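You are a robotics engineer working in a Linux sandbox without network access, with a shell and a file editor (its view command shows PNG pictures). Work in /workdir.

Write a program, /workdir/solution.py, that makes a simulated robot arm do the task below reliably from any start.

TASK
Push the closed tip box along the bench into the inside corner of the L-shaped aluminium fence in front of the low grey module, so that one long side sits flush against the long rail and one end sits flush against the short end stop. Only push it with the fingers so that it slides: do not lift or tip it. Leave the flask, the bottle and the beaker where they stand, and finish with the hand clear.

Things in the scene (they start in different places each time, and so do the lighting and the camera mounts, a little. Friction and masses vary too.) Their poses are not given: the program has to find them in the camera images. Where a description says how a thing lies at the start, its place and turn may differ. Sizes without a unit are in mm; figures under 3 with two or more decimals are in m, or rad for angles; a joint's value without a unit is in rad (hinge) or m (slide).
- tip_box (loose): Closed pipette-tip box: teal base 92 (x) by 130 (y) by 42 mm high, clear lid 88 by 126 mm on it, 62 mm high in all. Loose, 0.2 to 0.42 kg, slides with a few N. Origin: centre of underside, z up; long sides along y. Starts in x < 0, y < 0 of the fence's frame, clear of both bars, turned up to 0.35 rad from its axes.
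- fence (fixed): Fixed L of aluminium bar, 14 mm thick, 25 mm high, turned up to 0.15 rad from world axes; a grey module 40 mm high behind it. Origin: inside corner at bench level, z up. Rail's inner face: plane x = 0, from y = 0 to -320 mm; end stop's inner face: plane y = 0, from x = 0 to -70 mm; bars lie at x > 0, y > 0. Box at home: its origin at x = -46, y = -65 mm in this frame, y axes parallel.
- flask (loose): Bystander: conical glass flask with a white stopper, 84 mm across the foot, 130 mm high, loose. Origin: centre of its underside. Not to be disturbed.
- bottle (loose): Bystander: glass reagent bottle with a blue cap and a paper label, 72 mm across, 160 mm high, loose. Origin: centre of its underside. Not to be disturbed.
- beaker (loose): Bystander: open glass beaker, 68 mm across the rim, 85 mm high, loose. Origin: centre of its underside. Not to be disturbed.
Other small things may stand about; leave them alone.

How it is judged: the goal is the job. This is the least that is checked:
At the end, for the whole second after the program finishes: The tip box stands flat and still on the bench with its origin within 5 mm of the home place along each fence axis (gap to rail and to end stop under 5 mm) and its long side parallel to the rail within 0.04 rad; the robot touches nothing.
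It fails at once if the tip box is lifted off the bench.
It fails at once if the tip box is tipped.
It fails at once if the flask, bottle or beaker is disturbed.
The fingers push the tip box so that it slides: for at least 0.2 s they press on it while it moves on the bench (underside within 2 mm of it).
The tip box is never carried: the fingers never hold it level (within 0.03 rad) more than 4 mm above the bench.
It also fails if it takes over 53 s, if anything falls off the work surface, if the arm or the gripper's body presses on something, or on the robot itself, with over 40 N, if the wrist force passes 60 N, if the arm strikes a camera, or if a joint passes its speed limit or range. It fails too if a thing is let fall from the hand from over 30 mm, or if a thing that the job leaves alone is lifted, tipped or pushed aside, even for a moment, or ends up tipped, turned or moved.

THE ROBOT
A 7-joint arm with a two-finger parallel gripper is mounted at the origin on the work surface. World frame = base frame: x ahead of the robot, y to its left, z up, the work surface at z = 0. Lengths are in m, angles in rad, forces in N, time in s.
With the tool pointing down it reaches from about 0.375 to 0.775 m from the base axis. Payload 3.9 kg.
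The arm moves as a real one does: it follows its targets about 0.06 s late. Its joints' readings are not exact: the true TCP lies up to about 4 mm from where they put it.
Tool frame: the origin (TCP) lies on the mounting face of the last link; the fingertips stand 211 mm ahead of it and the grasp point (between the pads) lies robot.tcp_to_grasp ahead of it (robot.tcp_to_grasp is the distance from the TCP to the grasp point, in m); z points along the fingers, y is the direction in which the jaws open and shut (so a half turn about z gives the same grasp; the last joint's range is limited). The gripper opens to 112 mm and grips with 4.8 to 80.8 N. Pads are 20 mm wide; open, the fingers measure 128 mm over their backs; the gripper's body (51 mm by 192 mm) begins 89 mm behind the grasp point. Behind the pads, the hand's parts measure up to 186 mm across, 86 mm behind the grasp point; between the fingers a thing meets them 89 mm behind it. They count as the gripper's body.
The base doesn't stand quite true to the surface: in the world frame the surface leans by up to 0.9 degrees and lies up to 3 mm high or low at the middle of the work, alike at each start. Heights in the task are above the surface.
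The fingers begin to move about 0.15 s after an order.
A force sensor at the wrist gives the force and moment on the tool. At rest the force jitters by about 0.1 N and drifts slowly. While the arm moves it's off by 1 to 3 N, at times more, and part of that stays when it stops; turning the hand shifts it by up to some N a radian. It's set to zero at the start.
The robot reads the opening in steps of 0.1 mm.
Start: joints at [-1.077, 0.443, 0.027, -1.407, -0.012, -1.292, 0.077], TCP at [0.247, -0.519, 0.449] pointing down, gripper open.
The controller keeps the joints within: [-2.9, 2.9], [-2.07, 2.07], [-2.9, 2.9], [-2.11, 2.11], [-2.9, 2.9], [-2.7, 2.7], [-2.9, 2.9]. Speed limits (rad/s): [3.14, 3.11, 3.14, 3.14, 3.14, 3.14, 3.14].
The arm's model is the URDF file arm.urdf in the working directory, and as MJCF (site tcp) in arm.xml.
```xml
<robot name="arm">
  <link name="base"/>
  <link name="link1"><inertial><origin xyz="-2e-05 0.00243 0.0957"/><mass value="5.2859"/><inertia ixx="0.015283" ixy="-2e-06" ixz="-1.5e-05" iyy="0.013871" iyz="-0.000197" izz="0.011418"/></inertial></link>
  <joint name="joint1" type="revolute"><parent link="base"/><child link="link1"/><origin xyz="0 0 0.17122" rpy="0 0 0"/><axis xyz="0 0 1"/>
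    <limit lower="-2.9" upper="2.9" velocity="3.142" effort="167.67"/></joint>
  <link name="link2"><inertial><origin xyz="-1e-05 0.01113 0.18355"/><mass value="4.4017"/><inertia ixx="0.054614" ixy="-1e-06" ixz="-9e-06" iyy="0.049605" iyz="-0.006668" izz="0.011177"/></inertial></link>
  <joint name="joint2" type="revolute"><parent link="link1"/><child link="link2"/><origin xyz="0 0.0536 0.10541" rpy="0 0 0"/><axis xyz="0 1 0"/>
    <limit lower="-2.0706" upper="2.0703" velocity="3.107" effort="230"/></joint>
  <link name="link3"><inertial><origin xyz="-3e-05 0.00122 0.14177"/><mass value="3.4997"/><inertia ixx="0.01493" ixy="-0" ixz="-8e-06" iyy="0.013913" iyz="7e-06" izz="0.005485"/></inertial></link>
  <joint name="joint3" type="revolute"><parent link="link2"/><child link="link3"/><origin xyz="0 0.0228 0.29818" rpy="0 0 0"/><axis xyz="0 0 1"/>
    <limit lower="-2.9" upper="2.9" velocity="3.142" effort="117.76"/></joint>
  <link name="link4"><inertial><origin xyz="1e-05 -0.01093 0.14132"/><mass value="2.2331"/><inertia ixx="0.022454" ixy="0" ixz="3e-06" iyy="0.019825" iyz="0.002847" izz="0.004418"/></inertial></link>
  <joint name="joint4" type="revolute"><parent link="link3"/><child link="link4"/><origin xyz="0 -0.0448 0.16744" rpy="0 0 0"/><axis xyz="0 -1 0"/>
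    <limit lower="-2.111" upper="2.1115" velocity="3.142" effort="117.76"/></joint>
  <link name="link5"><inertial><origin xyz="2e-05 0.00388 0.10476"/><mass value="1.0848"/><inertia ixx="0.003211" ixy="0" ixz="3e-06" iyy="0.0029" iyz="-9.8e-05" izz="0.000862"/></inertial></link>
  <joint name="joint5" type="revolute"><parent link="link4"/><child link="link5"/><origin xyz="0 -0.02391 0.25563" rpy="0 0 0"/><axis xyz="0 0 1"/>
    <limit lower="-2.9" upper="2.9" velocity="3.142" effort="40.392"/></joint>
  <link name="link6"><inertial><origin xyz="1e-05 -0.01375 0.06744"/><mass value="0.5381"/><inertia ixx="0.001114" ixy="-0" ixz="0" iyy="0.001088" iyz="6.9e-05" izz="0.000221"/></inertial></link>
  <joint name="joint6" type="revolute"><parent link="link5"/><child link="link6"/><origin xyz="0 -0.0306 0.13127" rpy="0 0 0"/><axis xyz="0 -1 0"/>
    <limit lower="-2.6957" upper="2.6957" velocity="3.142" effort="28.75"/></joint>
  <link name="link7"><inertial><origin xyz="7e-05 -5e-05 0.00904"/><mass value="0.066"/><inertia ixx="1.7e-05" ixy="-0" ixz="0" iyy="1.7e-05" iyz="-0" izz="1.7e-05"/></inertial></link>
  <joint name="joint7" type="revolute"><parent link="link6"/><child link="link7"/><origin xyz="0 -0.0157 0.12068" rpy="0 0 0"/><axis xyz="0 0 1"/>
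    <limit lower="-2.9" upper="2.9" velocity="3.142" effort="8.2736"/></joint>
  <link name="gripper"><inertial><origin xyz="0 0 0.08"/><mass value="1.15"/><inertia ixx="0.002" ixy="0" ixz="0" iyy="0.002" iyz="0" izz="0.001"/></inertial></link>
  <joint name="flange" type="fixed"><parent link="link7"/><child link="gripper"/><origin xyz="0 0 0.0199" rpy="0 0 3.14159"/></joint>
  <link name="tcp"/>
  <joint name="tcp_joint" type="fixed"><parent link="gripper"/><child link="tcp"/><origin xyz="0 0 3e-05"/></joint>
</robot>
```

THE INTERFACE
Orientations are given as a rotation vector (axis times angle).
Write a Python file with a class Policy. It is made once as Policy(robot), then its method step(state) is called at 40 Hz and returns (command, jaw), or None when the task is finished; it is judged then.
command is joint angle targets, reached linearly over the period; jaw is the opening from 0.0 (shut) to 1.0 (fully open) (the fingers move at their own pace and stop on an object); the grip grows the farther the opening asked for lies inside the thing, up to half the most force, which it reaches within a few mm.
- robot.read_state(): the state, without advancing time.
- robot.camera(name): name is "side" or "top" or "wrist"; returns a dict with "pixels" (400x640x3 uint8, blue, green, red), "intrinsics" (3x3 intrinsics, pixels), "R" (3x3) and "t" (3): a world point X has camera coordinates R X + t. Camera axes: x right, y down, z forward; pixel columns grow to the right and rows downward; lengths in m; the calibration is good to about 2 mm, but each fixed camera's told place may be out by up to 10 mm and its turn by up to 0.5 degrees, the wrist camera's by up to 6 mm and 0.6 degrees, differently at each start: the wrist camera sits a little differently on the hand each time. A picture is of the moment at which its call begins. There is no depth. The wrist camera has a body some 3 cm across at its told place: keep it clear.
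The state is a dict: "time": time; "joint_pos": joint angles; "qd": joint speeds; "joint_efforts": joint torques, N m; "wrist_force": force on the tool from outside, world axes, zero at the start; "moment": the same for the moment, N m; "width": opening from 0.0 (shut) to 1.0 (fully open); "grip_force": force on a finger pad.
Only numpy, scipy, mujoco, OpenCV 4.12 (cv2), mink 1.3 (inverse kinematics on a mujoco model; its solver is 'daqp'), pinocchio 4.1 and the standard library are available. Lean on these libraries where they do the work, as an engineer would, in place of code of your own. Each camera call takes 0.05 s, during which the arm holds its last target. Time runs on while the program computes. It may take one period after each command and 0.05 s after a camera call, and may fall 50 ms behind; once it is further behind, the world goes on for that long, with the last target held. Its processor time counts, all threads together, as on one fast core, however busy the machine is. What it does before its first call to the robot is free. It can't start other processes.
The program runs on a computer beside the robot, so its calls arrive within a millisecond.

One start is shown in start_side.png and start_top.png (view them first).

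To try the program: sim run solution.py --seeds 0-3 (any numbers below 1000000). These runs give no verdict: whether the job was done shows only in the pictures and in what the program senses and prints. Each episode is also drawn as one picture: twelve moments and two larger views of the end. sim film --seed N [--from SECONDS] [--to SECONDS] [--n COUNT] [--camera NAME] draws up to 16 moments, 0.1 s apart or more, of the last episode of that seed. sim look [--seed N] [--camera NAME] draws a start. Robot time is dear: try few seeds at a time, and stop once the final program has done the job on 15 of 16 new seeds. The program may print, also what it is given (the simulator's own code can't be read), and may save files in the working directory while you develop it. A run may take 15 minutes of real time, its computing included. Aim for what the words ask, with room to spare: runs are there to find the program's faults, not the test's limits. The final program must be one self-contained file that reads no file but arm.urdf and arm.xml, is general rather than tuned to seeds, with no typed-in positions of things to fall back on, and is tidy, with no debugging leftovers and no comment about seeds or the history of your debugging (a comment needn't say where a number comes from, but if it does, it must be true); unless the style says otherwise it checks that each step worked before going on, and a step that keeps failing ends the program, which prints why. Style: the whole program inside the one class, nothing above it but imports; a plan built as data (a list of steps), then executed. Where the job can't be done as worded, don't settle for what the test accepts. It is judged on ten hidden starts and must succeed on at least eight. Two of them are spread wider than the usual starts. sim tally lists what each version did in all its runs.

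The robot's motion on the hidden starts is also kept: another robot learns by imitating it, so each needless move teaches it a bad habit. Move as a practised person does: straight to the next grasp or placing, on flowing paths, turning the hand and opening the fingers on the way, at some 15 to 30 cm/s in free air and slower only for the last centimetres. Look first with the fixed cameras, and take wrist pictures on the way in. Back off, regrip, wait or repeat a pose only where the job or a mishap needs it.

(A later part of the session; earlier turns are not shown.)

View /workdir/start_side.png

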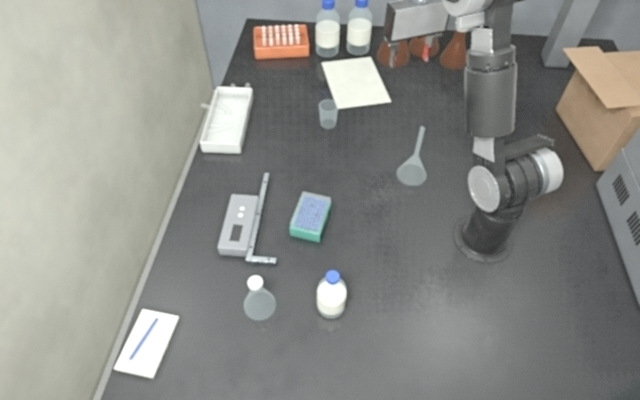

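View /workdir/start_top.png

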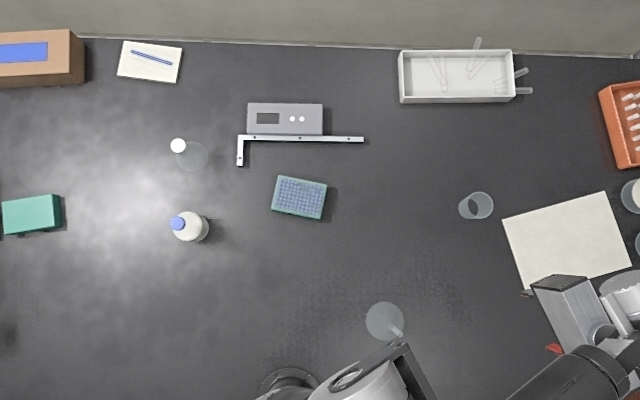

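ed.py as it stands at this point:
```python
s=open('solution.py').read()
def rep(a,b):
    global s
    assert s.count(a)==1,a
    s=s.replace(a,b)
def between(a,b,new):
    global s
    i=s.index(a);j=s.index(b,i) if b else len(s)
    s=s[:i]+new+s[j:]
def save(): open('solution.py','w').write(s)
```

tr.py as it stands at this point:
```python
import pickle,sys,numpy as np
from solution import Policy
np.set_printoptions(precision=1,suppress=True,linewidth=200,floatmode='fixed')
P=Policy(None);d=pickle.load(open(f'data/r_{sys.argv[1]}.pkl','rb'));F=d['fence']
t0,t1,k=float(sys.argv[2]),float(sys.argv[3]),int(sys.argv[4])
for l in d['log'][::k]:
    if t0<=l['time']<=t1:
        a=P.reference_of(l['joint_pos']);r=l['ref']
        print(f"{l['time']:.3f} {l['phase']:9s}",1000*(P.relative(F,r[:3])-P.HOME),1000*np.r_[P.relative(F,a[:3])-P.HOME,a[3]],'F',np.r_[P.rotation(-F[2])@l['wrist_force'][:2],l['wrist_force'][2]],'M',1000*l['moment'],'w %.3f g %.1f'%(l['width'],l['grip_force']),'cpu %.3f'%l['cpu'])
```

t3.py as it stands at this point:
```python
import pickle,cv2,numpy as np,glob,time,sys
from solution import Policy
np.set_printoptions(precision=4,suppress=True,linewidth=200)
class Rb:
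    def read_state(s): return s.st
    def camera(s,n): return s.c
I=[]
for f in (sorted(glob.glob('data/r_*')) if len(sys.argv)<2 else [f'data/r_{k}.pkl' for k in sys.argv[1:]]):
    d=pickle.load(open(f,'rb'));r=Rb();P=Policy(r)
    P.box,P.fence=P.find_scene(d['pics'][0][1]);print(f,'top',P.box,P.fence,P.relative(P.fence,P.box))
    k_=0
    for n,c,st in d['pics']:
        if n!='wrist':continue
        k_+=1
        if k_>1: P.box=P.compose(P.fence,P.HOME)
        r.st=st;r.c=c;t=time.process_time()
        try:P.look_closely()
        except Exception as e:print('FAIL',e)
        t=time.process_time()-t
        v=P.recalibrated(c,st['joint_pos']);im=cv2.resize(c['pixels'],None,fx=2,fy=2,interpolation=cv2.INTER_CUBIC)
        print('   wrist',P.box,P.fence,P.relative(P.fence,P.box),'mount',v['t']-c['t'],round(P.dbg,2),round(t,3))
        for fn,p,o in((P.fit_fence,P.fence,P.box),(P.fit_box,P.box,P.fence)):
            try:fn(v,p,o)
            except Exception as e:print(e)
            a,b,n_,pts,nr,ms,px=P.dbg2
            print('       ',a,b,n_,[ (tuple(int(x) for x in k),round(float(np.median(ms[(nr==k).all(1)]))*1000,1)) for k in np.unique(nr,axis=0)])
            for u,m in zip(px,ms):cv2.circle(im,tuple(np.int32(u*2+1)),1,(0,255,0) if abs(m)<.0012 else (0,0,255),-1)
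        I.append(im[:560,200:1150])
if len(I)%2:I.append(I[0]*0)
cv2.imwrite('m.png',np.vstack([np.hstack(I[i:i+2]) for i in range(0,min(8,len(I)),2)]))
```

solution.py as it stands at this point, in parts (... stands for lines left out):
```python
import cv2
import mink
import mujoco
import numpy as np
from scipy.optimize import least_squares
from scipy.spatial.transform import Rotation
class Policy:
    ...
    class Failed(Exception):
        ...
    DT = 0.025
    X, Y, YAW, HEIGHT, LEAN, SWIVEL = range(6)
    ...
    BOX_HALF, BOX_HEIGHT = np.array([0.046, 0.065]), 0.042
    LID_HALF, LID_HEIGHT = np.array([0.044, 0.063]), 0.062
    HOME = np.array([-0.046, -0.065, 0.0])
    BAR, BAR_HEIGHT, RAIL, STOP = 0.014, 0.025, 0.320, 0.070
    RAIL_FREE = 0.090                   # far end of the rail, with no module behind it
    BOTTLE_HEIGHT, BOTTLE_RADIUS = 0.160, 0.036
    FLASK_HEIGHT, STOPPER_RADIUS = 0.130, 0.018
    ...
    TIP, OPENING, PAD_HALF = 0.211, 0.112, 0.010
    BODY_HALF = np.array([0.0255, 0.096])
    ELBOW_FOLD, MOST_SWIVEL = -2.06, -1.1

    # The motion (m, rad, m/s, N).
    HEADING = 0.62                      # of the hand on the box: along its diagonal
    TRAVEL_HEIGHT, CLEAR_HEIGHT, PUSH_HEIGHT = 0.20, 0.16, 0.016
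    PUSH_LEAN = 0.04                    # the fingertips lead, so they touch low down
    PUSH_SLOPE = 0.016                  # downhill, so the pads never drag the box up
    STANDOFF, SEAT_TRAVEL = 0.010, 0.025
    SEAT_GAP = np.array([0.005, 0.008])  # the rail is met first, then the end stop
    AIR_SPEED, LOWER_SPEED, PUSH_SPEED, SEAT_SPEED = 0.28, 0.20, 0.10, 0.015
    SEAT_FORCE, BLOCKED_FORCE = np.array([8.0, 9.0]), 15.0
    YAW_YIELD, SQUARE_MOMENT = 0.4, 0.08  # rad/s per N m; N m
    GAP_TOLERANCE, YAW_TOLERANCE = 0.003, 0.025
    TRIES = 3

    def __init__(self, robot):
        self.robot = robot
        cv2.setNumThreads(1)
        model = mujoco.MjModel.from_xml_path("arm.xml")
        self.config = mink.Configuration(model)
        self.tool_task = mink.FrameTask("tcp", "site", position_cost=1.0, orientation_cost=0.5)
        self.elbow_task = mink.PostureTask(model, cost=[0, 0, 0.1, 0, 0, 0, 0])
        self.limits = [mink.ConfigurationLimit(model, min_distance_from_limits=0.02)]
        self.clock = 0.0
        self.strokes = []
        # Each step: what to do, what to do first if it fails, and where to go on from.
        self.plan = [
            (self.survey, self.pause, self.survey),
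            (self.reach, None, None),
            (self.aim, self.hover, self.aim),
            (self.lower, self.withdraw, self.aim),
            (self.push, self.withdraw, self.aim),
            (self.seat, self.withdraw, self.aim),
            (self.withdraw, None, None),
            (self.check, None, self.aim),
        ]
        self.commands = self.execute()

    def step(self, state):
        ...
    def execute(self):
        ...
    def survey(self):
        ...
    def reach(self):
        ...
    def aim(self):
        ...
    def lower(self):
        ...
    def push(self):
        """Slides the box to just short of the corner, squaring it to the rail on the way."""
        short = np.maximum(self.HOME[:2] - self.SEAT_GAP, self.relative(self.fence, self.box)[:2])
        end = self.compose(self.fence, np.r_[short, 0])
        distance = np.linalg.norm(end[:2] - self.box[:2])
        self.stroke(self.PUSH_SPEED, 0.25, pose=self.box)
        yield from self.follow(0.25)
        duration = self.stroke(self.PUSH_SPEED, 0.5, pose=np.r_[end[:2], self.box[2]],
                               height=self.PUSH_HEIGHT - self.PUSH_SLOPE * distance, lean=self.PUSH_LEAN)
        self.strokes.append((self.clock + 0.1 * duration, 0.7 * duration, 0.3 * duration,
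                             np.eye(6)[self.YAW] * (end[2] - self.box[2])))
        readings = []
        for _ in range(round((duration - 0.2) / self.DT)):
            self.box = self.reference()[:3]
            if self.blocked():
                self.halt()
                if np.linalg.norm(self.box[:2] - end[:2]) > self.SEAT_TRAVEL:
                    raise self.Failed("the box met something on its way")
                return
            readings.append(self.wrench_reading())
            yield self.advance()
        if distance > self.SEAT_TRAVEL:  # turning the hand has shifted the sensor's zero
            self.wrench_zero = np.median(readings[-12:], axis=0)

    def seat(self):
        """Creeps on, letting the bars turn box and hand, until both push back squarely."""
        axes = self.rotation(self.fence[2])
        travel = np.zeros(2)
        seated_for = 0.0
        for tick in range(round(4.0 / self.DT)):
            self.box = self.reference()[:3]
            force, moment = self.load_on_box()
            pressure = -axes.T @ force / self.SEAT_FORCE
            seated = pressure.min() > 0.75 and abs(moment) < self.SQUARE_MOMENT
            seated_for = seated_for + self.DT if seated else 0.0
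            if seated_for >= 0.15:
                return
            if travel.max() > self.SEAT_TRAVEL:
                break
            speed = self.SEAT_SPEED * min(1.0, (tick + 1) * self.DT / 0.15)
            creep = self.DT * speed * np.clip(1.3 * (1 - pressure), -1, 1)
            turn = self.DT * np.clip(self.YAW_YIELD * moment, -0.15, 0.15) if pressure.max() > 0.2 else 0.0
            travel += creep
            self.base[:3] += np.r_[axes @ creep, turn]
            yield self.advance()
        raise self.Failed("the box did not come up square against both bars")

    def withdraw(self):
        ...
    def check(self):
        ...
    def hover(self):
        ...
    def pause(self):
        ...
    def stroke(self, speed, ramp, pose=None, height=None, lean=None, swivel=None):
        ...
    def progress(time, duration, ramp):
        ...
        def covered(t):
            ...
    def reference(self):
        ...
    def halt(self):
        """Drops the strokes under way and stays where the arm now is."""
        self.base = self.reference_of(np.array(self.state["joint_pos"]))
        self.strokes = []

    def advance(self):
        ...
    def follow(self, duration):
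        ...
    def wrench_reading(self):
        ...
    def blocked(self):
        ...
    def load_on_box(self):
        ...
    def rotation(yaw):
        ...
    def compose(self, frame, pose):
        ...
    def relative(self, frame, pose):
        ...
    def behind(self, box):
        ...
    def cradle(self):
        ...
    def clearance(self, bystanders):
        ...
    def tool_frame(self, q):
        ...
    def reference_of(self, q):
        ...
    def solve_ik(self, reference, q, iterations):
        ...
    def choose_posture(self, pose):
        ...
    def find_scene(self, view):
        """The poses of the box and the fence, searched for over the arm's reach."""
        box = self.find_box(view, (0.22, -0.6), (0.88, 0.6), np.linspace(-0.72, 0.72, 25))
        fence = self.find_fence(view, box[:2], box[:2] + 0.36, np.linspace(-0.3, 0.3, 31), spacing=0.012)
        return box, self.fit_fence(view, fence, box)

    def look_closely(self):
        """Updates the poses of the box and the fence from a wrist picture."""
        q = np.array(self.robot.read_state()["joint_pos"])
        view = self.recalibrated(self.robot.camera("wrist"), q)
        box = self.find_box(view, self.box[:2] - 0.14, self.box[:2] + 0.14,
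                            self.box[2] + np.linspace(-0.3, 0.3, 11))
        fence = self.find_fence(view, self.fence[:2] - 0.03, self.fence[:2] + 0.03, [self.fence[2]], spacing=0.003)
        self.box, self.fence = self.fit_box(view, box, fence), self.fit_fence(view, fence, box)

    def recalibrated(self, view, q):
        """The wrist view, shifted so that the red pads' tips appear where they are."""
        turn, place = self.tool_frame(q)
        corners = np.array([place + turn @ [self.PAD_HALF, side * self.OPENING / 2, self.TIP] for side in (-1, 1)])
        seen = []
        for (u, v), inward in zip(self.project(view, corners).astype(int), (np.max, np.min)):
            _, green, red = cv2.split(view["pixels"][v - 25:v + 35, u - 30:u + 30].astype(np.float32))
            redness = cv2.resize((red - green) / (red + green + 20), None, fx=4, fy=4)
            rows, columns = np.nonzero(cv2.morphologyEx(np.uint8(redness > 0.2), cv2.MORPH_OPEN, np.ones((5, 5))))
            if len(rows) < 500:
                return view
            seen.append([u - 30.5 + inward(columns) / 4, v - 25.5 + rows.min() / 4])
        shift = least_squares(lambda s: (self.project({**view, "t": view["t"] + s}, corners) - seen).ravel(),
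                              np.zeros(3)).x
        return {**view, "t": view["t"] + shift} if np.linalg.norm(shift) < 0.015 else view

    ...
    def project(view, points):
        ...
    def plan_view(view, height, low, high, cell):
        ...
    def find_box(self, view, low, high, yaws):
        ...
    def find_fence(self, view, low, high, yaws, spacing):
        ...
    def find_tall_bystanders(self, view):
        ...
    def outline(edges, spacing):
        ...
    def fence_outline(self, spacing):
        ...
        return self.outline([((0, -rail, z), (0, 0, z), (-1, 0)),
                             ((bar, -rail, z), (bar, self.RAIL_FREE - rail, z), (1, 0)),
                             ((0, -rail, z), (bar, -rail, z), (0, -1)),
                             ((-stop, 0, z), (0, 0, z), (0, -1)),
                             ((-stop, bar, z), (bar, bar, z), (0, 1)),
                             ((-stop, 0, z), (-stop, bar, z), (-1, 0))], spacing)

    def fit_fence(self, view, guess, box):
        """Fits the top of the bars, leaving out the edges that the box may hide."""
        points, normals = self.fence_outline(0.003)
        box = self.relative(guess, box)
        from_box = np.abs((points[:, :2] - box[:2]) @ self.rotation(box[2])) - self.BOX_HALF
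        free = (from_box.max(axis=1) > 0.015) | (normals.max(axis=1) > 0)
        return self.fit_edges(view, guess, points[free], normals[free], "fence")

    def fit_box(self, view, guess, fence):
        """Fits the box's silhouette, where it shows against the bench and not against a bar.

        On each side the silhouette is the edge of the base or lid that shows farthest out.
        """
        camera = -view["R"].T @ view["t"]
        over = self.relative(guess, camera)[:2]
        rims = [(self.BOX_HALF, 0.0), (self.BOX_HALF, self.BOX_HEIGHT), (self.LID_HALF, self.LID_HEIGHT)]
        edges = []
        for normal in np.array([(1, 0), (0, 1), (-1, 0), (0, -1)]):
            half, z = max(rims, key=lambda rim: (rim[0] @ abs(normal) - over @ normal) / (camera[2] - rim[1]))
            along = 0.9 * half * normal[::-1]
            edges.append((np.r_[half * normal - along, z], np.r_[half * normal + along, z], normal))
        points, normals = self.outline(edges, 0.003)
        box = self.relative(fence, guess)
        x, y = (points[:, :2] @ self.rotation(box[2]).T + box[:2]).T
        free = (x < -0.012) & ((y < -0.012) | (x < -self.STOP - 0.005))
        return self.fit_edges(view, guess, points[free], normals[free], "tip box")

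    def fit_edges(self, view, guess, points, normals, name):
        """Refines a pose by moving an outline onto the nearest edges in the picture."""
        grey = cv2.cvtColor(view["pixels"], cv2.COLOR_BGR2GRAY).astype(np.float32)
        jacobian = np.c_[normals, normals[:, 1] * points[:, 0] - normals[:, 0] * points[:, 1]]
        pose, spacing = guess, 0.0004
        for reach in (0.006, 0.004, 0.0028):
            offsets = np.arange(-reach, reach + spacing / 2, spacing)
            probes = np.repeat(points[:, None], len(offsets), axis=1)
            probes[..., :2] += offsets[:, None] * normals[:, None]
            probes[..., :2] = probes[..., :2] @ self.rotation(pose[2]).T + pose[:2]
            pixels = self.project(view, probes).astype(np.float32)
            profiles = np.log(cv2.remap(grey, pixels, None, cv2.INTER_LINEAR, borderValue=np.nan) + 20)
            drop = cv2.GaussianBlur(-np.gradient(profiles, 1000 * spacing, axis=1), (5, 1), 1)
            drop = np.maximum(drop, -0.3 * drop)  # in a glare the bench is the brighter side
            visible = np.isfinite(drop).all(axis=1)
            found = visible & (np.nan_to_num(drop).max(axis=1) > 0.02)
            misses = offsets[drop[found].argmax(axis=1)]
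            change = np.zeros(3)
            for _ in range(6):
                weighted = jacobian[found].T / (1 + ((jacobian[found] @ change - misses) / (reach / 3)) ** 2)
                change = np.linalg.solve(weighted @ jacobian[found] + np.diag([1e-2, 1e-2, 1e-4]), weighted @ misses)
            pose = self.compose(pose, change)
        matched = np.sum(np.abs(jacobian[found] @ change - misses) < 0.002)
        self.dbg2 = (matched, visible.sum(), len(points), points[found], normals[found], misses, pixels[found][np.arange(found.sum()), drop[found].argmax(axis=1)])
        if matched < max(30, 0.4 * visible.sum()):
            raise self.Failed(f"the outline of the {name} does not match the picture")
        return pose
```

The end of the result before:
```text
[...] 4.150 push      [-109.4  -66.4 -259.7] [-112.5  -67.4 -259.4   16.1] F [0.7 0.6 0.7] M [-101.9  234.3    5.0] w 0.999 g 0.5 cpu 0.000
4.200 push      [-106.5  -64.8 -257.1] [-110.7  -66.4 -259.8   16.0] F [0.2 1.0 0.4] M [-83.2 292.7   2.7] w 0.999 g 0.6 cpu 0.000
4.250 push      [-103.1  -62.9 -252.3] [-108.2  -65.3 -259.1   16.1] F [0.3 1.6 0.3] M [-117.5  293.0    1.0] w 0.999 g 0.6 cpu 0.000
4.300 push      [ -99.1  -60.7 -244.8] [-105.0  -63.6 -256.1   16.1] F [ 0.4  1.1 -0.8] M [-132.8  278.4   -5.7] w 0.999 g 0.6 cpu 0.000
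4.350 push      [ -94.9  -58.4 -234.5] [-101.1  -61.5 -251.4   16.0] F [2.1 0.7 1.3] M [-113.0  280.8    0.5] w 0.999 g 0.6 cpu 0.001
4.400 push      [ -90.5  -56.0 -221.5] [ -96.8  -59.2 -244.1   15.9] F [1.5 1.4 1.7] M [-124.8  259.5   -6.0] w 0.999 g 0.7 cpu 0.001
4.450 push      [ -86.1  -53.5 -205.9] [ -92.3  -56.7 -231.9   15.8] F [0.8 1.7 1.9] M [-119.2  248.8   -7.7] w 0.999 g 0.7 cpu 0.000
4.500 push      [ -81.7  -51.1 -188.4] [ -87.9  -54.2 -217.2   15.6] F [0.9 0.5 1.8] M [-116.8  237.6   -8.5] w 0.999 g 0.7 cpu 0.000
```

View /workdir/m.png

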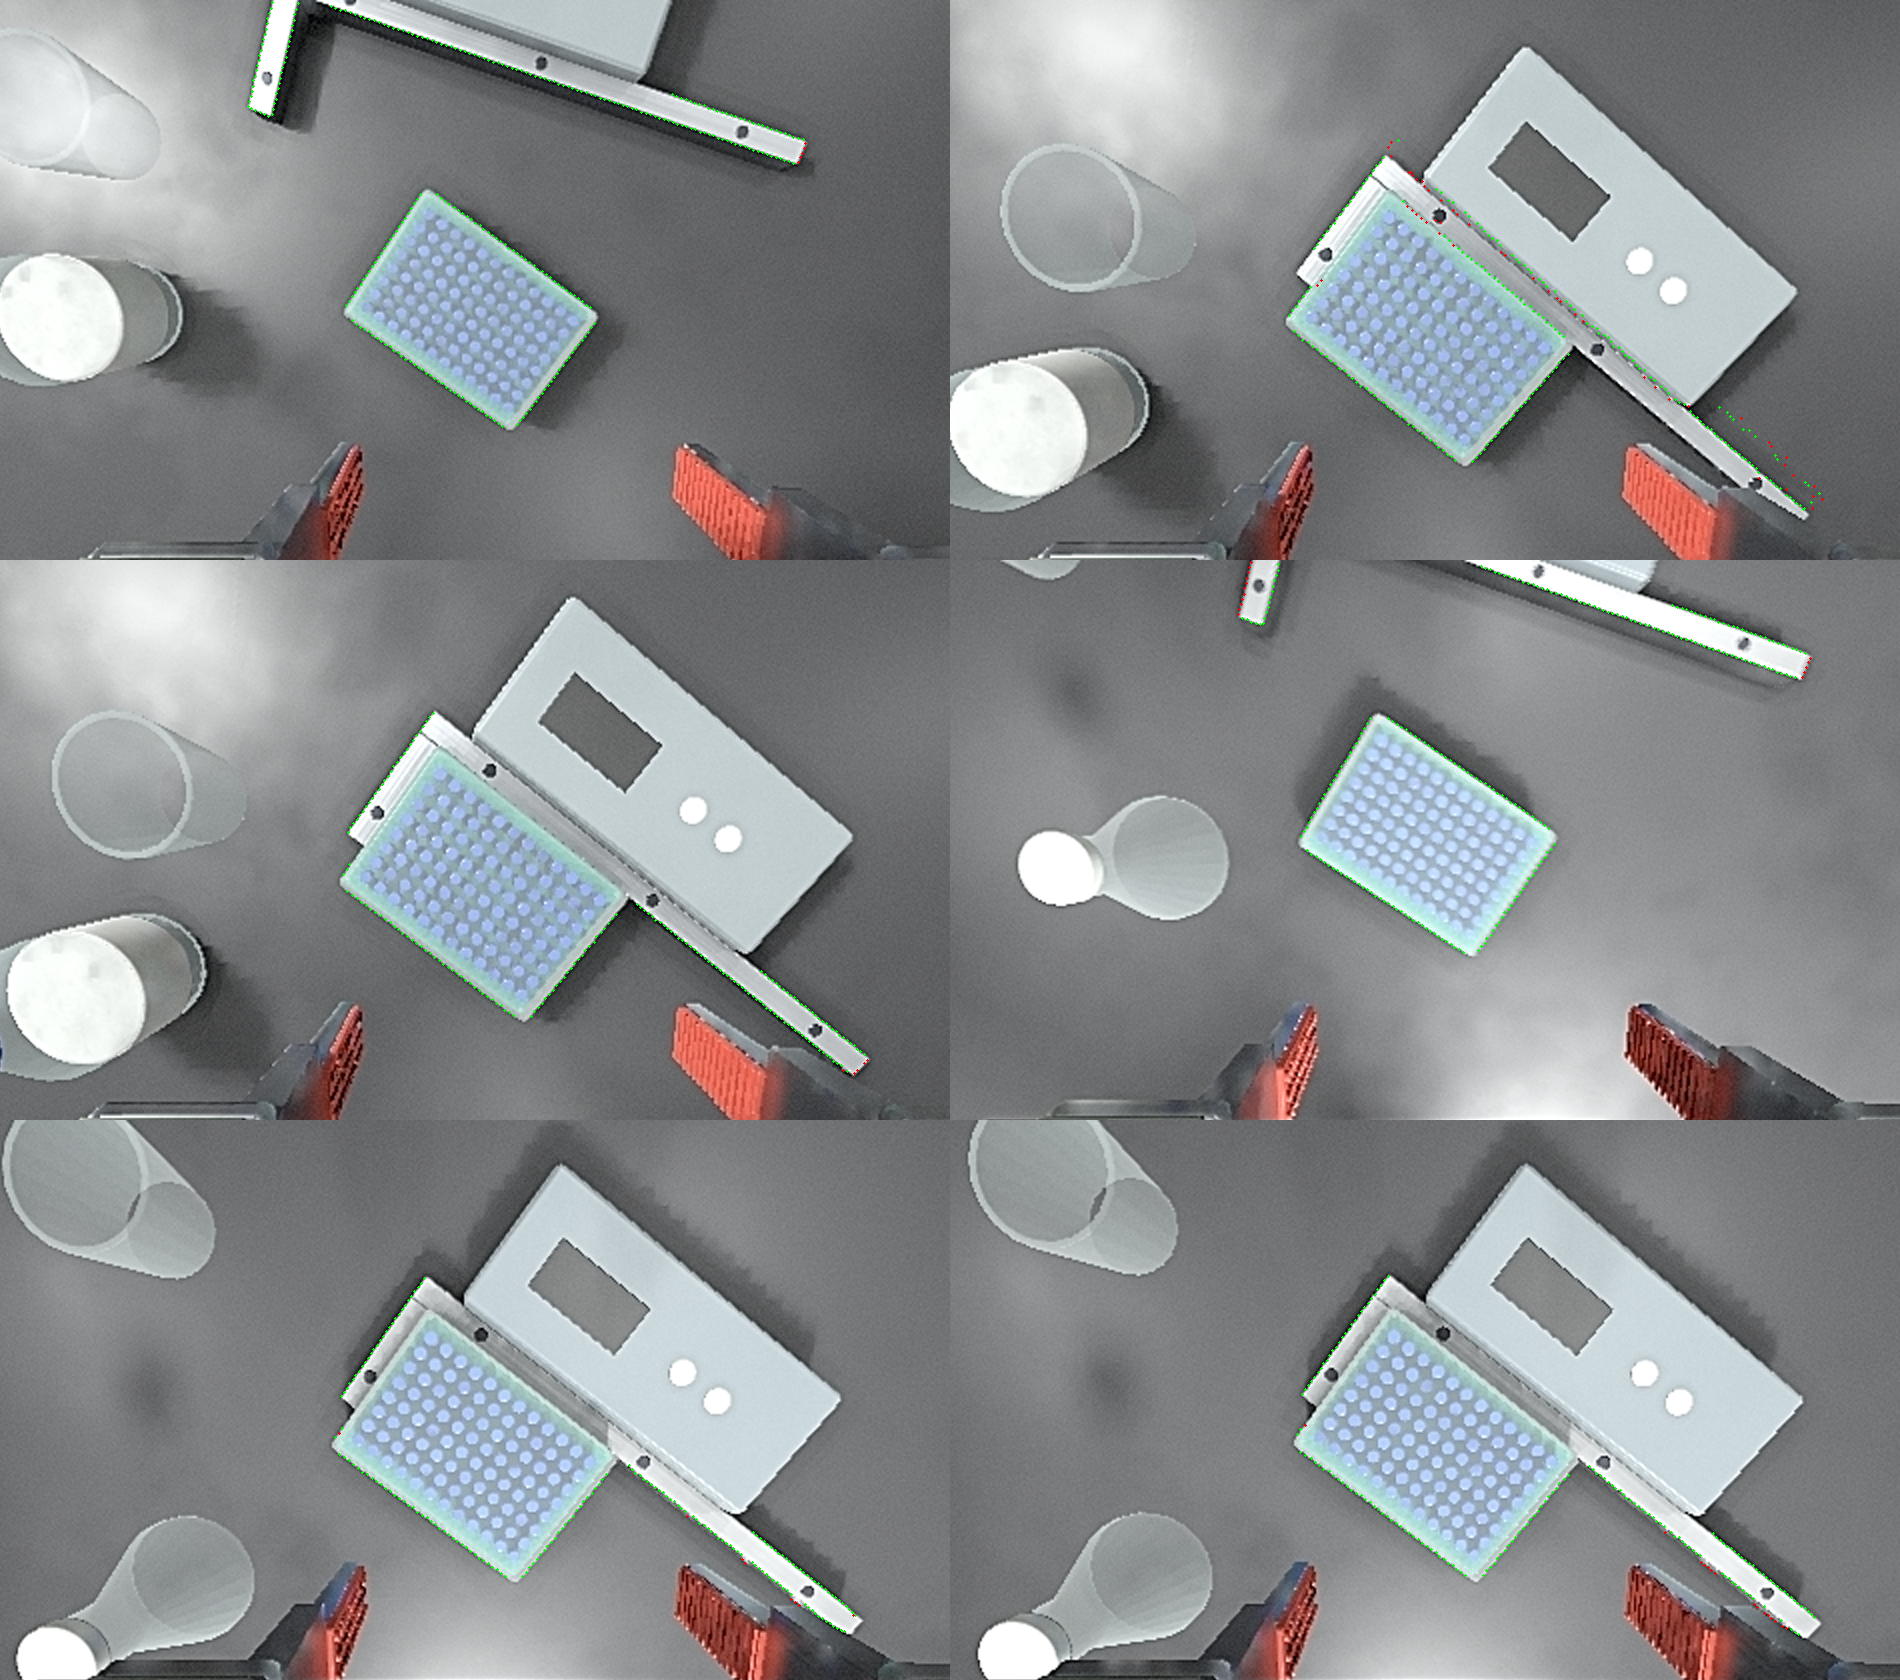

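```bash
cd /workdir; export OMP_NUM_THREADS=1 OPENBLAS_NUM_THREADS=1
python - <<'E'
from ed import *
rep("        self.strokes = []\n        # Each","        self.strokes = []\n        self.bench = None  # its height as the wrist camera sees it\n        # Each")
rep("""    SEAT_GAP = np""","""    LEAD = np.array([-0.001, 0.002, 0])  # on meeting the box: the arm lags most sideways
    SEAT_GAP = np""")
rep("0.25, pose=self.box)","0.25, pose=self.compose(self.box, self.LEAD))")
rep("""        seated_for = 0.0
        for""","""        seated_for, yaw_yield, last_moment = 0.0, self.YAW_YIELD, 0.0
        for""")
rep("""            seated = pressure.min() > 0.75 and abs(moment) < self.SQUARE_MOMENT
""","""            twisted = pressure.max() > 0.2 and abs(moment) > self.SQUARE_MOMENT
            if twisted:
                if moment * last_moment < 0:  # just past flush, where the contact is far stiffer
                    yaw_yield /= 5
                last_moment = moment
            seated = pressure.min() > 0.75 and (not twisted or yaw_yield < self.YAW_YIELD)
""")
rep("np.clip(self.YAW_YIELD * moment, -0.15, 0.15) if pressure.max() > 0.2 else 0.0","np.clip(yaw_yield * moment, -0.12, 0.12) if twisted else 0.0")
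rep("0.4, 0.08","0.35, 0.08")
between("        box = self.find_box(view, self.box[:2] - 0.14","    def recalibrated",'''        box = self.find_box(view, self.box[:2] - 0.14, self.box[:2] + 0.14,
                            self.box[2] + np.linspace(-0.3, 0.3, 11))
        fence, bench = self.fence, self.bench
        if bench is None:  # so far the fence is known only as well as the fixed camera is
            fence = self.find_fence(view, fence[:2] - 0.03, fence[:2] + 0.03, [fence[2]], spacing=0.003)
        box, bench = self.fit_box(view, box, fence, bench)
        self.box, self.fence, self.bench = box, self.fit_fence(view, fence, box, bench), bench

''')
rep("self.fit_fence(view, fence, box)","self.fit_fence(view, fence, box, bench=0.0)")
rep("def fit_fence(self, view, guess, box)","def fit_fence(self, view, guess, box, bench)")
rep("def fit_box(self, view, guess, fence)","def fit_box(self, view, guess, fence, bench)")
rep('self.fit_edges(view, guess, points[free], normals[free], "fence")','self.fit_edges(view, "fence", guess, bench, points[free], normals[free])[0]')
rep('self.fit_edges(view, guess, points[free], normals[free], "tip box")','self.fit_edges(view, "tip box", guess, bench, points[free], normals[free])')
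between("    def fit_edges",None,'''    def fit_edges(self, view, name, pose, bench, points, normals):
        """Moves an outline onto the nearest edges in the picture; returns its pose and the bench's height.

        The height is fitted too, from the outline's apparent size, if it is given as None.
        """
        grey = cv2.cvtColor(view["pixels"], cv2.COLOR_BGR2GRAY).astype(np.float32)
        camera = -view["R"].T @ view["t"]
        spread = np.sum((points[:, :2] - self.relative(pose, camera)[:2]) * normals, axis=1)
        jacobian = np.c_[normals, normals[:, 1] * points[:, 0] - normals[:, 0] * points[:, 1],
                         spread / (camera[2] - points[:, 2]) * (bench is None)]
        damping = np.diag([1e-2, 1e-2, 1e-4, 0.1])
        bench, spacing = bench or 0.0, 0.0004
        for reach in (0.006, 0.004, 0.0028):
            offsets = np.arange(-reach, reach + spacing / 2, spacing)
            probes = np.repeat(points[:, None] + [0, 0, bench], len(offsets), axis=1)
            probes[..., :2] += offsets[:, None] * normals[:, None]
            probes[..., :2] = probes[..., :2] @ self.rotation(pose[2]).T + pose[:2]
            pixels = self.project(view, probes).astype(np.float32)
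            profiles = np.log(cv2.remap(grey, pixels, None, cv2.INTER_LINEAR, borderValue=np.nan) + 20)
            drop = cv2.GaussianBlur(-np.gradient(profiles, 1000 * spacing, axis=1), (5, 1), 1)
            drop = np.maximum(drop, -0.3 * drop)  # in a glare the bench is the brighter side
            visible = np.isfinite(drop).all(axis=1)
            found = visible & (np.nan_to_num(drop).max(axis=1) > 0.02)
            rows, misses = jacobian[found], offsets[drop[found].argmax(axis=1)]
            change = np.zeros(4)
            for _ in range(6):
                weighted = rows.T / (1 + ((rows @ change - misses) / (reach / 3)) ** 2)
                change = np.linalg.solve(weighted @ rows + damping, weighted @ misses)
            pose, bench = self.compose(pose, change), bench + change[3]
        matched = np.sum(np.abs(rows @ change - misses) < 0.002)
        self.dbg2 = (matched, visible.sum(), len(points), points[found], normals[found], misses, pixels[found][np.arange(found.sum()), drop[found].argmax(axis=1)])
        if matched < max(25, 0.4 * visible.sum()):
            raise self.Failed(f"the outline of the {name} does not match the picture")
        return pose, bench
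''')
save()
E
sed -i 's/try:fn(v,p,o)/try:fn(v,p,o,P.bench)/; s/,.mount.,v/,"bench %.4f"%(P.bench or 0),"mount",v/' t3.py
python t3.py; cat solution.py hook.py > dev.py; sim run dev.py --seeds 2-3
```

```text
data/r_4245.pkl top [0.472 0.068 0.06 ] [0.5984 0.2693 0.1413] [-0.1535 -0.1815 -0.0813]
   wrist [0.4832 0.0551 0.0761] [0.6111 0.2552 0.1499] [-0.1563 -0.1788 -0.0737] bench -0.0027 mount [-0.0037  0.006  -0.0005] 0.96 0.077
        116 116 198 [((-1, 0), 0.0), ((0, -1), 0.0), ((0, 1), 0.4), ((1, 0), 0.4)]
        128 128 128 [((-1, 0), 0.0), ((0, -1), 0.0), ((0, 1), 0.0), ((1, 0), 0.0)]
   wrist [0.5769 0.1868 0.1392] [0.6134 0.2562 0.1431] [-0.046  -0.0635 -0.004 ] bench -0.0027 mount [-0.004   0.0063 -0.0011] 0.96 0.064
        118 122 122 [((-1, 0), 0.0), ((0, -1), 2.8), ((0, 1), 0.0), ((1, 0), 0.0)]
        65 65 65 [((-1, 0), 0.0), ((0, -1), 0.0), ((0, 1), -1.2)]
   wrist [0.5768 0.1866 0.1383] [0.6137 0.2563 0.1414] [-0.0464 -0.0638 -0.0031] bench -0.0027 mount [-0.0038  0.0062 -0.0008] 0.96 0.063
        117 122 122 [((-1, 0), 0.0), ((0, -1), 2.8), ((0, 1), 0.0), ((1, 0), 0.0)]
        66 66 66 [((-1, 0), 0.0), ((0, -1), 0.0), ((0, 1), -1.0)]
data/r_4726.pkl top [ 0.42   0.052 -0.42 ] [ 0.5982  0.1626 -0.1335] [-0.1619 -0.1334 -0.2865]
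   wrist [ 0.4378  0.0473 -0.3956] [ 0.6146  0.1588 -0.1255] [-0.1614 -0.1327 -0.2701] bench -0.0005 mount [0.0025 0.0065 0.0031] 0.97 0.057
        127 132 198 [((-1, 0), 0.2), ((0, -1), 0.4), ((0, 1), 1.6), ((1, 0), 0.4)]
        128 128 128 [((-1, 0), 0.0), ((0, -1), 0.0), ((0, 1), 0.2), ((1, 0), 0.0)]
   wrist [ 0.5608  0.1022 -0.1413] [ 0.6149  0.1591 -0.1341] [-0.046  -0.0637 -0.0072] bench -0.0005 mount [0.0027 0.0066 0.0034] 0.94 0.05
        112 122 122 [((-1, 0), 0.0), ((0, -1), -0.4), ((0, 1), 0.0), ((1, 0), 0.4)]
        65 65 65 [((-1, 0), 0.0), ((0, -1), 0.0), ((0, 1), -0.8)]
   wrist [ 0.5608  0.1021 -0.1415] [ 0.6151  0.1589 -0.1348] [-0.0461 -0.0636 -0.0067] bench -0.0005 mount [0.0025 0.0066 0.0031] 0.94 0.05
        105 122 122 [((-1, 0), 0.0), ((0, -1), -2.8), ((0, 1), 0.0), ((1, 0), 0.4)]
        65 65 65 [((-1, 0), 0.0), ((0, -1), -0.2), ((0, 1), -1.2)]
data/r_6684.pkl top [0.512 0.068 0.   ] [ 0.6738  0.183  -0.1438] [-0.1437 -0.137   0.1438]
   wrist [0.5119 0.0651 0.0224] [ 0.6696  0.1817 -0.1322] [-0.1409 -0.1363  0.1546] bench -0.0019 mount [ 0.0017  0.0064 -0.0008] 0.97 0.054
        160 160 198 [((-1, 0), 0.0), ((0, -1), 0.0), ((0, 1), 0.8), ((1, 0), 0.4)]
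        128 128 128 [((-1, 0), 0.0), ((0, -1), 0.0), ((0, 1), 0.0), ((1, 0), 0.0)]
   wrist [ 0.6168  0.1237 -0.1404] [ 0.6709  0.1814 -0.1348] [-0.0459 -0.0645 -0.0056] bench -0.0019 mount [ 0.0015  0.0065 -0.0011] 0.96 0.048
        110 122 122 [((-1, 0), 0.0), ((0, -1), 1.2), ((0, 1), 0.0), ((1, 0), 0.0)]
        65 65 65 [((-1, 0), 0.0), ((0, -1), 0.0), ((0, 1), -0.8)]
   wrist [ 0.6162  0.1235 -0.148 ] [ 0.6711  0.1811 -0.1367] [-0.0466 -0.0645 -0.0113] bench -0.0019 mount [ 0.0016  0.0063 -0.0014] 0.95 0.049
        119 122 122 [((-1, 0), 0.0), ((0, -1), 1.6), ((0, 1), 0.0), ((1, 0), 0.0)]
        66 66 66 [((-1, 0), 0.0), ((0, -1), 0.0), ((0, 1), -0.8)]
data/r_7703.pkl top [ 0.52   0.028 -0.42 ] [ 0.6864  0.1628 -0.1163] [-0.1496 -0.1532 -0.3037]
   wrist [ 0.5179  0.0215 -0.4358] [ 0.6826  0.1558 -0.1161] [-0.1481 -0.1524 -0.3197] bench -0.0012 mount [0.0012 0.007  0.0021] 0.97 0.055
        179 184 198 [((-1, 0), 0.0), ((0, -1), 0.4), ((0, 1), 0.4), ((1, 0), 0.4)]
        128 128 128 [((-1, 0), 0.0), ((0, -1), 0.0), ((0, 1), 0.0), ((1, 0), 0.0)]
   wrist [ 0.6291  0.0989 -0.1281] [ 0.6825  0.1579 -0.1181] [-0.0461 -0.0648 -0.01  ] bench -0.0012 mount [0.0013 0.0072 0.0031] 0.95 0.049
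        108 121 121 [((-1, 0), 0.0), ((0, -1), 0.8), ((0, 1), 0.0), ((1, 0), 0.0)]
        65 65 65 [((-1, 0), 0.0), ((0, -1), 0.0), ((0, 1), 0.0)]
   wrist [ 0.629   0.0988 -0.1298] [ 0.6828  0.1572 -0.1214] [-0.0464 -0.0645 -0.0084] bench -0.0012 mount [0.0012 0.007  0.0025] 0.95 0.051
        118 122 122 [((-1, 0), 0.0), ((0, -1), 2.0), ((0, 1), 0.0), ((1, 0), 0.4)]
        65 65 65 [((-1, 0), 0.0), ((0, -1), 0.0), ((0, 1), -0.4)]
seed 2: ran (9.02 s)
  peaks (forces smoothed over 0.04 s; joint_speed as a share of its limit): {'wrist_N': 13.84, 'joint_speed': 0.2}
  printed:
    The box is at home: gaps of -0.1 mm to the rail and -0.4 mm to the end stop, turned -0.011 rad.
    saved 7703
seed 3: ran (8.75 s)
  peaks (forces smoothed over 0.04 s; joint_speed as a share of its limit): {'wrist_N': 12.86, 'joint_speed': 0.19}
  printed:
    The box is at home: gaps of -0.4 mm to the rail and -0.9 mm to the end stop, turned -0.007 rad.
    saved 6008
seed 2 drawn, picture: /workdir/pics/film_24_2.png
seed 3 drawn, picture: /workdir/pics/film_24_3.png
2 run
```

```bash
cd /workdir; python tr.py 7703 5.3 7.2 2 | cut -c1-140; echo; python tr.py 6008 5.3 7.0 2| cut -c1-140; sim run dev.py --seeds 160; sim run dev.py --seeds 164-167
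```

```text
5.300 push      [-12.6 -16.4   1.9] [-17.5 -20.7   1.9  14.3] F [-2.6  2.0  1.5] M [-217.6  222.6    6.3] w 0.999 g 1.0 cpu 0.000
5.350 push      [ -9.8 -14.2   1.9] [-14.0 -17.8   4.1  14.2] F [-2.2  2.0  1.7] M [-193.6  210.9    7.8] w 0.999 g 1.0 cpu 0.001
5.400 push      [ -7.7 -12.5   1.9] [-11.0 -15.2   3.8  14.0] F [-2.7  2.9  2.2] M [-187.0  197.4   12.9] w 0.999 g 1.0 cpu 0.000
5.450 push      [ -6.1 -11.2   1.9] [ -8.5 -13.1   3.4  13.9] F [-2.4  1.7  2.1] M [-182.2  198.2    4.9] w 0.999 g 0.9 cpu 0.001
5.500 seat      [ -4.9 -10.2   1.9] [ -6.7 -11.5   3.1  13.8] F [-3.0  1.7  2.1] M [-170.3  200.1    7.8] w 0.999 g 0.9 cpu 0.000
5.550 seat      [-4.0 -9.4  1.9] [ -5.4 -10.5   2.7  13.7] F [-2.8  1.8  2.4] M [-187.3  228.9    6.6] w 0.999 g 1.0 cpu 0.000
5.600 seat      [-3.1 -8.6  1.9] [-4.5 -9.7  2.3 13.8] F [-2.6  2.3  2.0] M [-198.6  216.3    3.7] w 0.999 g 0.9 cpu 0.000
5.650 seat      [-2.3 -7.8  1.9] [-3.6 -8.9  1.9 13.8] F [-2.4  1.9  0.8] M [-238.5  270.2   47.2] w 0.999 g 1.1 cpu 0.000
5.700 seat      [-1.6 -7.0  3.2] [-3.5 -8.4  2.0 13.8] F [-4.2  0.5  2.1] M [-391.2  682.6  175.5] w 0.999 g 1.8 cpu 0.001
5.750 seat      [-1.0 -6.3  6.8] [-3.4 -7.9  2.4 13.7] F [-5.6 -0.2  3.0] M [-390.7 1052.9  269.2] w 0.999 g 2.5 cpu 0.000
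5.800 seat      [-0.6 -5.6 11.9] [-3.2 -7.4  3.2 13.6] F [-7.5 -0.7  4.2] M [-392.7 1487.9  392.9] w 0.999 g 3.3 cpu 0.000
5.850 seat      [-0.3 -4.9 16.8] [-3.0 -6.8  6.8 13.6] F [-8.0 -0.9  4.9] M [-289.6 1520.9  378.1] w 0.999 g 3.3 cpu 0.001
5.900 seat      [ 0.1 -4.3 22.2] [-2.7 -6.2 11.8 13.6] F [-7.6 -0.9  4.8] M [-290.3 1529.4  386.6] w 0.999 g 3.3 cpu 0.000
5.950 seat      [ 0.3 -3.6 27.0] [-2.3 -5.6 17.2 13.6] F [-8.1 -0.3  3.9] M [-273.5 1504.9  389.0] w 0.999 g 3.3 cpu 0.000
6.000 seat      [ 0.6 -2.8 31.7] [-2.0 -4.9 22.3 13.6] F [-7.8 -0.5  4.0] M [-284.3 1496.9  384.5] w 0.999 g 3.3 cpu 0.000
6.050 seat      [ 0.9 -2.1 36.3] [-1.7 -4.3 27.2 13.6] F [-8.2 -0.1  4.5] M [-292.0 1478.7  384.2] w 0.999 g 3.2 cpu 0.001
6.100 seat      [ 1.2 -1.4 41.1] [-1.4 -3.6 32.0 13.7] F [-7.9 -0.2  3.7] M [-290.5 1491.9  403.5] w 0.999 g 3.3 cpu 0.001
6.150 seat      [ 1.5 -0.6 45.2] [-1.2 -2.9 36.7 13.6] F [-8.4 -0.7  4.4] M [-467.8 1654.0  304.3] w 0.999 g 3.5 cpu 0.000
6.200 seat      [ 1.7 -0.0 45.0] [-1.1 -2.5 40.0 13.6] F [-8.9 -1.2  5.0] M [-559.3 1807.5   22.7] w 0.999 g 3.8 cpu 0.000
6.250 seat      [ 1.8  0.5 44.4] [-1.1 -2.0 41.1 13.6] F [-9.5 -2.4  6.5] M [-668.4 1919.0  -60.7] w 0.999 g 4.2 cpu 0.000
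6.300 seat      [ 1.9  1.0 43.7] [-1.1 -1.6 41.8 13.5] F [-9.3 -2.2  6.2] M [-699.7 1946.1 -117.1] w 0.999 g 4.4 cpu 0.000
6.350 seat      [ 2.0  1.6 42.6] [-1.1 -1.1 42.5 13.5] F [-9.9 -1.6  6.1] M [-700.2 1970.1 -205.6] w 0.999 g 4.4 cpu 0.000
6.400 seat      [ 2.0  2.1 41.6] [-1.1 -0.6 42.0 13.5] F [-10.1  -2.5   6.1] M [-706.8 1986.7 -111.2] w 0.999 g 4.5 cpu 0.000
6.450 seat      [ 2.1  2.6 41.1] [-1.1  0.0 41.3 13.5] F [-9.7 -2.1  6.4] M [-675.0 1997.4   -8.4] w 0.999 g 4.6 cpu 0.000
6.500 seat      [ 2.2  3.0 40.9] [-1.1  0.5 40.8 13.5] F [-9.7 -5.0  6.2] M [-1270.9  1985.1    18.1] w 0.999 g 5.2 cpu 0.000
6.550 seat      [ 2.3  3.1 40.9] [-1.1  0.5 40.1 13.6] F [-9.5 -5.5  6.4] M [-1385.8  2012.0   100.4] w 0.999 g 5.4 cpu 0.001
6.600 seat      [ 2.3  3.3 41.0] [-1.1  0.5 39.9 13.6] F [-10.3  -5.4   6.8] M [-1272.6  2107.7   151.9] w 0.999 g 5.5 cpu 0.000
6.650 withdraw  [ 2.2  3.2 41.0] [-1.1  0.5 39.7 13.5] F [-10.3  -5.9   7.0] M [-1394.2  2133.8   163.3] w 0.999 g 5.7 cpu 0.000
6.700 withdraw  [ 1.4  2.3 41.0] [-1.1  0.5 39.7 13.5] F [-10.2  -5.5   7.1] M [-1328.6  2132.5   182.3] w 0.999 g 5.6 cpu 0.000
6.750 withdraw  [-0.2  0.6 41.0] [-1.1  0.5 39.7 13.5] F [-10.3  -5.5   7.2] M [-1331.6  2127.2   181.2] w 0.999 g 5.6 cpu 0.002
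6.800 withdraw  [-2.5 -1.9 41.0] [-1.2  0.4 39.7 13.4] F [-5.4 -3.1  8.9] M [-1109.1  1014.9    61.6] w 0.999 g 4.4 cpu 0.001
6.850 withdraw  [-4.8 -4.4 41.0] [-1.4  0.4 40.6 12.5] F [-0.5 -1.3  5.1] M [-1044.4  -138.8  -135.1] w 0.999 g 2.3 cpu 0.002
6.900 withdraw  [-6.4 -6.2 41.0] [-2.9 -0.1 43.6 11.6] F [-0.8  3.4  0.0] M [ 34.7 -73.0   3.1] w 0.999 g 0.0 cpu 0.000
6.950 withdraw  [-7.2 -7.0 41.0] [-6.4 -2.1 45.1 11.9] F [-2.2  2.6 -1.1] M [-47.4 120.6   7.1] w 0.999 g 0.0 cpu 0.000
7.000 withdraw  [-7.3 -7.1 41.0] [-7.6 -3.7 45.1 15.1] F [-0.5  2.4 -1.8] M [-65.7  27.5   3.2] w 0.999 g 0.0 cpu 0.001
7.050 withdraw  [-7.3 -7.1 41.0] [-8.3 -4.8 44.3 21.7] F [-0.4  3.8 -0.7] M [-46.2 -85.6   3.4] w 0.999 g 0.0 cpu 0.000
7.100 withdraw  [-7.3 -7.1 41.0] [-10.6  -6.0  43.7  30.8] F [-1.7  2.8 -0.6] M [-74.5  84.8   0.1] w 0.999 g 0.0 cpu 0.000
7.150 withdraw  [-7.3 -7.1 41.0] [-11.4  -6.3  43.7  42.9] F [ 0.2  2.4 -0.0] M [-56.0  60.4  -0.9] w 0.999 g 0.0 cpu 0.000
7.200 withdraw  [-7.3 -7.1 41.0] [-11.0  -6.0  44.0  57.0] F [-0.6  2.3 -0.2] M [-43.0  13.6  -3.0] w 0.999 g 0.0 cpu 0.001

5.300 seat      [-6.0 -9.8  1.9] [ -7.6 -11.2   2.7  13.4] F [-3.0 -0.9  0.8] M [-176.1  185.3    8.3] w 0.999 g 0.8 cpu 0.000
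5.350 seat      [-5.0 -8.8  1.9] [ -6.5 -10.2   2.4  13.4] F [-3.1 -1.0  1.5] M [-193.4  215.4   12.9] w 0.999 g 0.8 cpu 0.000
5.400 seat      [-4.2 -8.0  1.9] [-5.6 -9.4  2.1 13.4] F [-3.4 -0.9  1.1] M [-192.5  220.3   10.1] w 0.999 g 0.8 cpu 0.000
5.450 seat      [-3.4 -7.2  1.9] [-4.8 -8.7  1.7 13.4] F [-3.2 -1.1  0.6] M [-198.3  199.6    7.0] w 0.999 g 0.7 cpu 0.000
5.500 seat      [-2.7 -6.5  1.9] [-4.0 -8.0  1.5 13.5] F [-3.4 -1.2 -0.2] M [-190.6  193.5    9.7] w 0.999 g 0.7 cpu 0.001
5.550 seat      [-1.9 -5.7  1.9] [-3.3 -7.3  1.3 13.5] F [-2.9 -1.3 -0.6] M [-187.3  188.8    4.6] w 0.999 g 0.7 cpu 0.000
5.600 seat      [-1.2 -5.0  1.9] [-2.5 -6.6  1.2 13.5] F [-3.2 -1.0 -0.3] M [-189.4  190.2   11.7] w 0.999 g 0.7 cpu 0.000
5.650 seat      [-0.4 -4.2  1.9] [-2.0 -6.0  0.8 13.5] F [-4.6 -1.7  0.5] M [-363.6  514.8 -103.0] w 0.999 g 1.2 cpu 0.000
5.700 seat      [ 0.2 -3.5 -1.9] [-1.8 -5.3  0.6 13.4] F [-6.3 -1.7  1.3] M [-445.9  751.2 -138.5] w 0.999 g 1.9 cpu 0.000
5.750 seat      [ 0.8 -2.7 -6.2] [-1.4 -4.7 -1.6 13.3] F [-6.4 -1.8  1.6] M [-442.6  895.9 -152.1] w 0.999 g 2.2 cpu 0.000
5.800 seat      [  1.4  -2.0 -10.4] [-0.7 -3.9 -5.4 13.2] F [-6.7 -2.0  0.5] M [-410.4  917.9 -151.6] w 0.999 g 2.2 cpu 0.000
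5.850 seat      [  1.8  -1.2 -11.3] [-0.5 -3.3 -8.3 13.2] F [-8.8 -3.2  2.3] M [-639.3 1346.5  158.7] w 0.999 g 3.8 cpu 0.001
5.900 seat      [  2.0  -0.5 -10.9] [-0.5 -2.6 -9.6 13.2] F [-10.1  -3.1   2.8] M [-675.4 1529.2  322.3] w 0.999 g 4.3 cpu 0.002
5.950 seat      [  2.1   0.3 -10.3] [-0.5 -1.9 -9.7 13.2] F [-9.9 -3.4  3.1] M [-713.5 1623.7  345.8] w 0.999 g 4.5 cpu 0.002
6.000 seat      [ 2.2  1.0 -9.7] [-0.5 -1.1 -9.5 13.2] F [-10.8  -3.5   3.0] M [-742.5 1670.3  325.3] w 0.999 g 4.6 cpu 0.000
6.050 seat      [ 2.3  1.8 -9.3] [-0.5 -0.4 -9.1 13.1] F [-10.8  -3.7   3.6] M [-781.5 1717.6  288.5] w 0.999 g 4.6 cpu 0.001
6.100 seat      [ 2.3  2.5 -8.9] [-0.5  0.3 -8.8 13.1] F [-10.7  -3.8   3.4] M [-809.3 1752.0  256.8] w 0.999 g 4.7 cpu 0.001
6.150 seat      [ 2.4  3.1 -8.6] [-0.4  0.8 -8.5 13.2] F [-11.2  -6.3   2.9] M [-1445.7  1807.3   207.5] w 0.999 g 5.3 cpu 0.000
6.200 seat      [ 2.4  3.4 -8.6] [-0.5  0.9 -8.1 13.2] F [-11.2  -8.2   2.7] M [-1772.1  1868.1   100.7] w 0.999 g 5.6 cpu 0.002
6.250 seat      [ 2.4  3.6 -8.6] [-0.5  0.9 -8.1 13.2] F [-11.4  -9.0   2.5] M [-1941.7  1902.5    85.4] w 0.999 g 5.8 cpu 0.000
6.300 seat      [ 2.4  3.8 -8.6] [-0.5  0.9 -8.2 13.2] F [-11.4  -9.2   2.4] M [-1954.8  1918.5   110.7] w 0.999 g 5.9 cpu 0.000
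6.350 withdraw  [ 2.3  3.8 -8.4] [-0.4  0.9 -8.4 13.2] F [-11.4  -9.2   2.2] M [-2000.7  1937.1   126.4] w 0.999 g 5.9 cpu 0.001
6.400 withdraw  [ 2.0  3.4 -8.4] [-0.4  0.9 -8.3 13.2] F [-11.4  -9.4   2.3] M [-2020.5  1949.0   121.8] w 0.999 g 6.0 cpu 0.001
6.450 withdraw  [ 0.7  2.2 -8.4] [-0.4  0.9 -8.3 13.2] F [-11.5  -9.4   2.3] M [-2011.7  1947.4   119.1] w 0.999 g 5.9 cpu 0.001
6.500 withdraw  [-1.4  0.1 -8.4] [-0.5  0.9 -8.3 13.2] F [-11.4  -9.3   2.3] M [-2007.7  1948.4   121.8] w 0.999 g 5.9 cpu 0.000
6.550 withdraw  [-3.9 -2.3 -8.4] [-0.6  0.9 -7.5 13.0] F [-6.7 -7.9  9.9] M [-1915.1   561.0  -222.7] w 0.999 g 5.3 cpu 0.000
6.600 withdraw  [-6.0 -4.4 -8.4] [-0.9  0.6 -4.2 12.1] F [-0.6 -1.7  2.2] M [-433.8 -306.5  -46.3] w 0.999 g 0.9 cpu 0.001
6.650 withdraw  [-7.3 -5.7 -8.4] [-3.6 -0.5 -1.8 11.4] F [-2.1  0.8 -1.6] M [-16.9  29.7  10.2] w 0.999 g 0.0 cpu 0.000
6.700 withdraw  [-7.7 -6.1 -8.4] [-6.3 -2.1 -1.4 12.6] F [-4.1  0.4 -2.1] M [-39.5 179.3  10.3] w 0.999 g 0.0 cpu 0.000
6.750 withdraw  [-7.7 -6.1 -8.4] [-7.1 -3.5 -2.2 17.4] F [-1.6  0.2 -1.3] M [-59.5  47.4   4.6] w 0.999 g 0.0 cpu 0.001
6.800 withdraw  [-7.7 -6.1 -8.4] [-9.2 -4.2 -3.2 25.1] F [-2.5 -0.5 -2.6] M [-67.1 101.7   8.2] w 0.999 g 0.0 cpu 0.001
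6.850 withdraw  [-7.7 -6.1 -8.4] [-11.1  -4.3  -3.3  35.7] F [-3.6 -0.2 -2.7] M [-39.4 121.0  11.9] w 0.999 g 0.0 cpu 0.000
6.900 withdraw  [-7.7 -6.1 -8.4] [-11.1  -4.2  -2.9  49.1] F [-2.5 -0.2 -2.2] M [-27.2  79.9  10.1] w 0.999 g 0.0 cpu 0.000
6.950 withdraw  [-7.7 -6.1 -8.4] [-10.5  -4.1  -2.2  63.7] F [-2.7  0.6 -1.1] M [-27.2  52.4   5.3] w 0.999 g 0.0 cpu 0.001
7.000 withdraw  [-7.7 -6.1 -8.4] [-9.8 -4.0 -2.6 78.6] F [-1.3 -0.4 -0.6] M [-25.8  49.4   7.3] w 0.999 g 0.0 cpu 0.001
seed 160: ran (8.35 s)
  peaks (forces smoothed over 0.04 s; joint_speed as a share of its limit): {'wrist_N': 12.18, 'joint_speed': 0.21}
  printed:
    The box is at home: gaps of -0.7 mm to the rail and -1.1 mm to the end stop, turned -0.007 rad.
    saved 8362
seed 160 drawn, picture: /workdir/pics/film_25_160.png
1 run
seed 164: ran (8.15 s)
  peaks (forces smoothed over 0.04 s; joint_speed as a share of its limit): {'wrist_N': 12.29, 'joint_speed': 0.22}
  printed:
    The box is at home: gaps of -0.1 mm to the rail and -1.6 mm to the end stop, turned -0.006 rad.
    saved 6198
seed 165: ran (8.9 s)
  peaks (forces smoothed over 0.04 s; joint_speed as a share of its limit): {'wrist_N': 13.75, 'joint_speed': 0.35}
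  printed:
    The box is at home: gaps of -0.4 mm to the rail and -1.4 mm to the end stop, turned -0.011 rad.
    saved 8515
seed 166: ran (8.12 s)
  peaks (forces smoothed over 0.04 s; joint_speed as a share of its limit): {'wrist_N': 12.47, 'joint_speed': 0.19}
  printed:
    The box is at home: gaps of -0.3 mm to the rail and -0.4 mm to the end stop, turned -0.012 rad.
    saved 9088
seed 167: ran (8.87 s)
  peaks (forces smoothed over 0.04 s; joint_speed as a share of its limit): {'wrist_N': 14.28, 'joint_speed': 0.26}
  printed:
    The box is at home: gaps of 0.2 mm to the rail and -0.4 mm to the end stop, turned -0.007 rad.
    saved 5306
seed 164 drawn, picture: /workdir/pics/film_29_164.png
seed 165 drawn, picture: /workdir/pics/film_29_165.png
seed 166 drawn, picture: /workdir/pics/film_29_166.png
seed 167 drawn, picture: /workdir/pics/film_29_167.png
4 run
```

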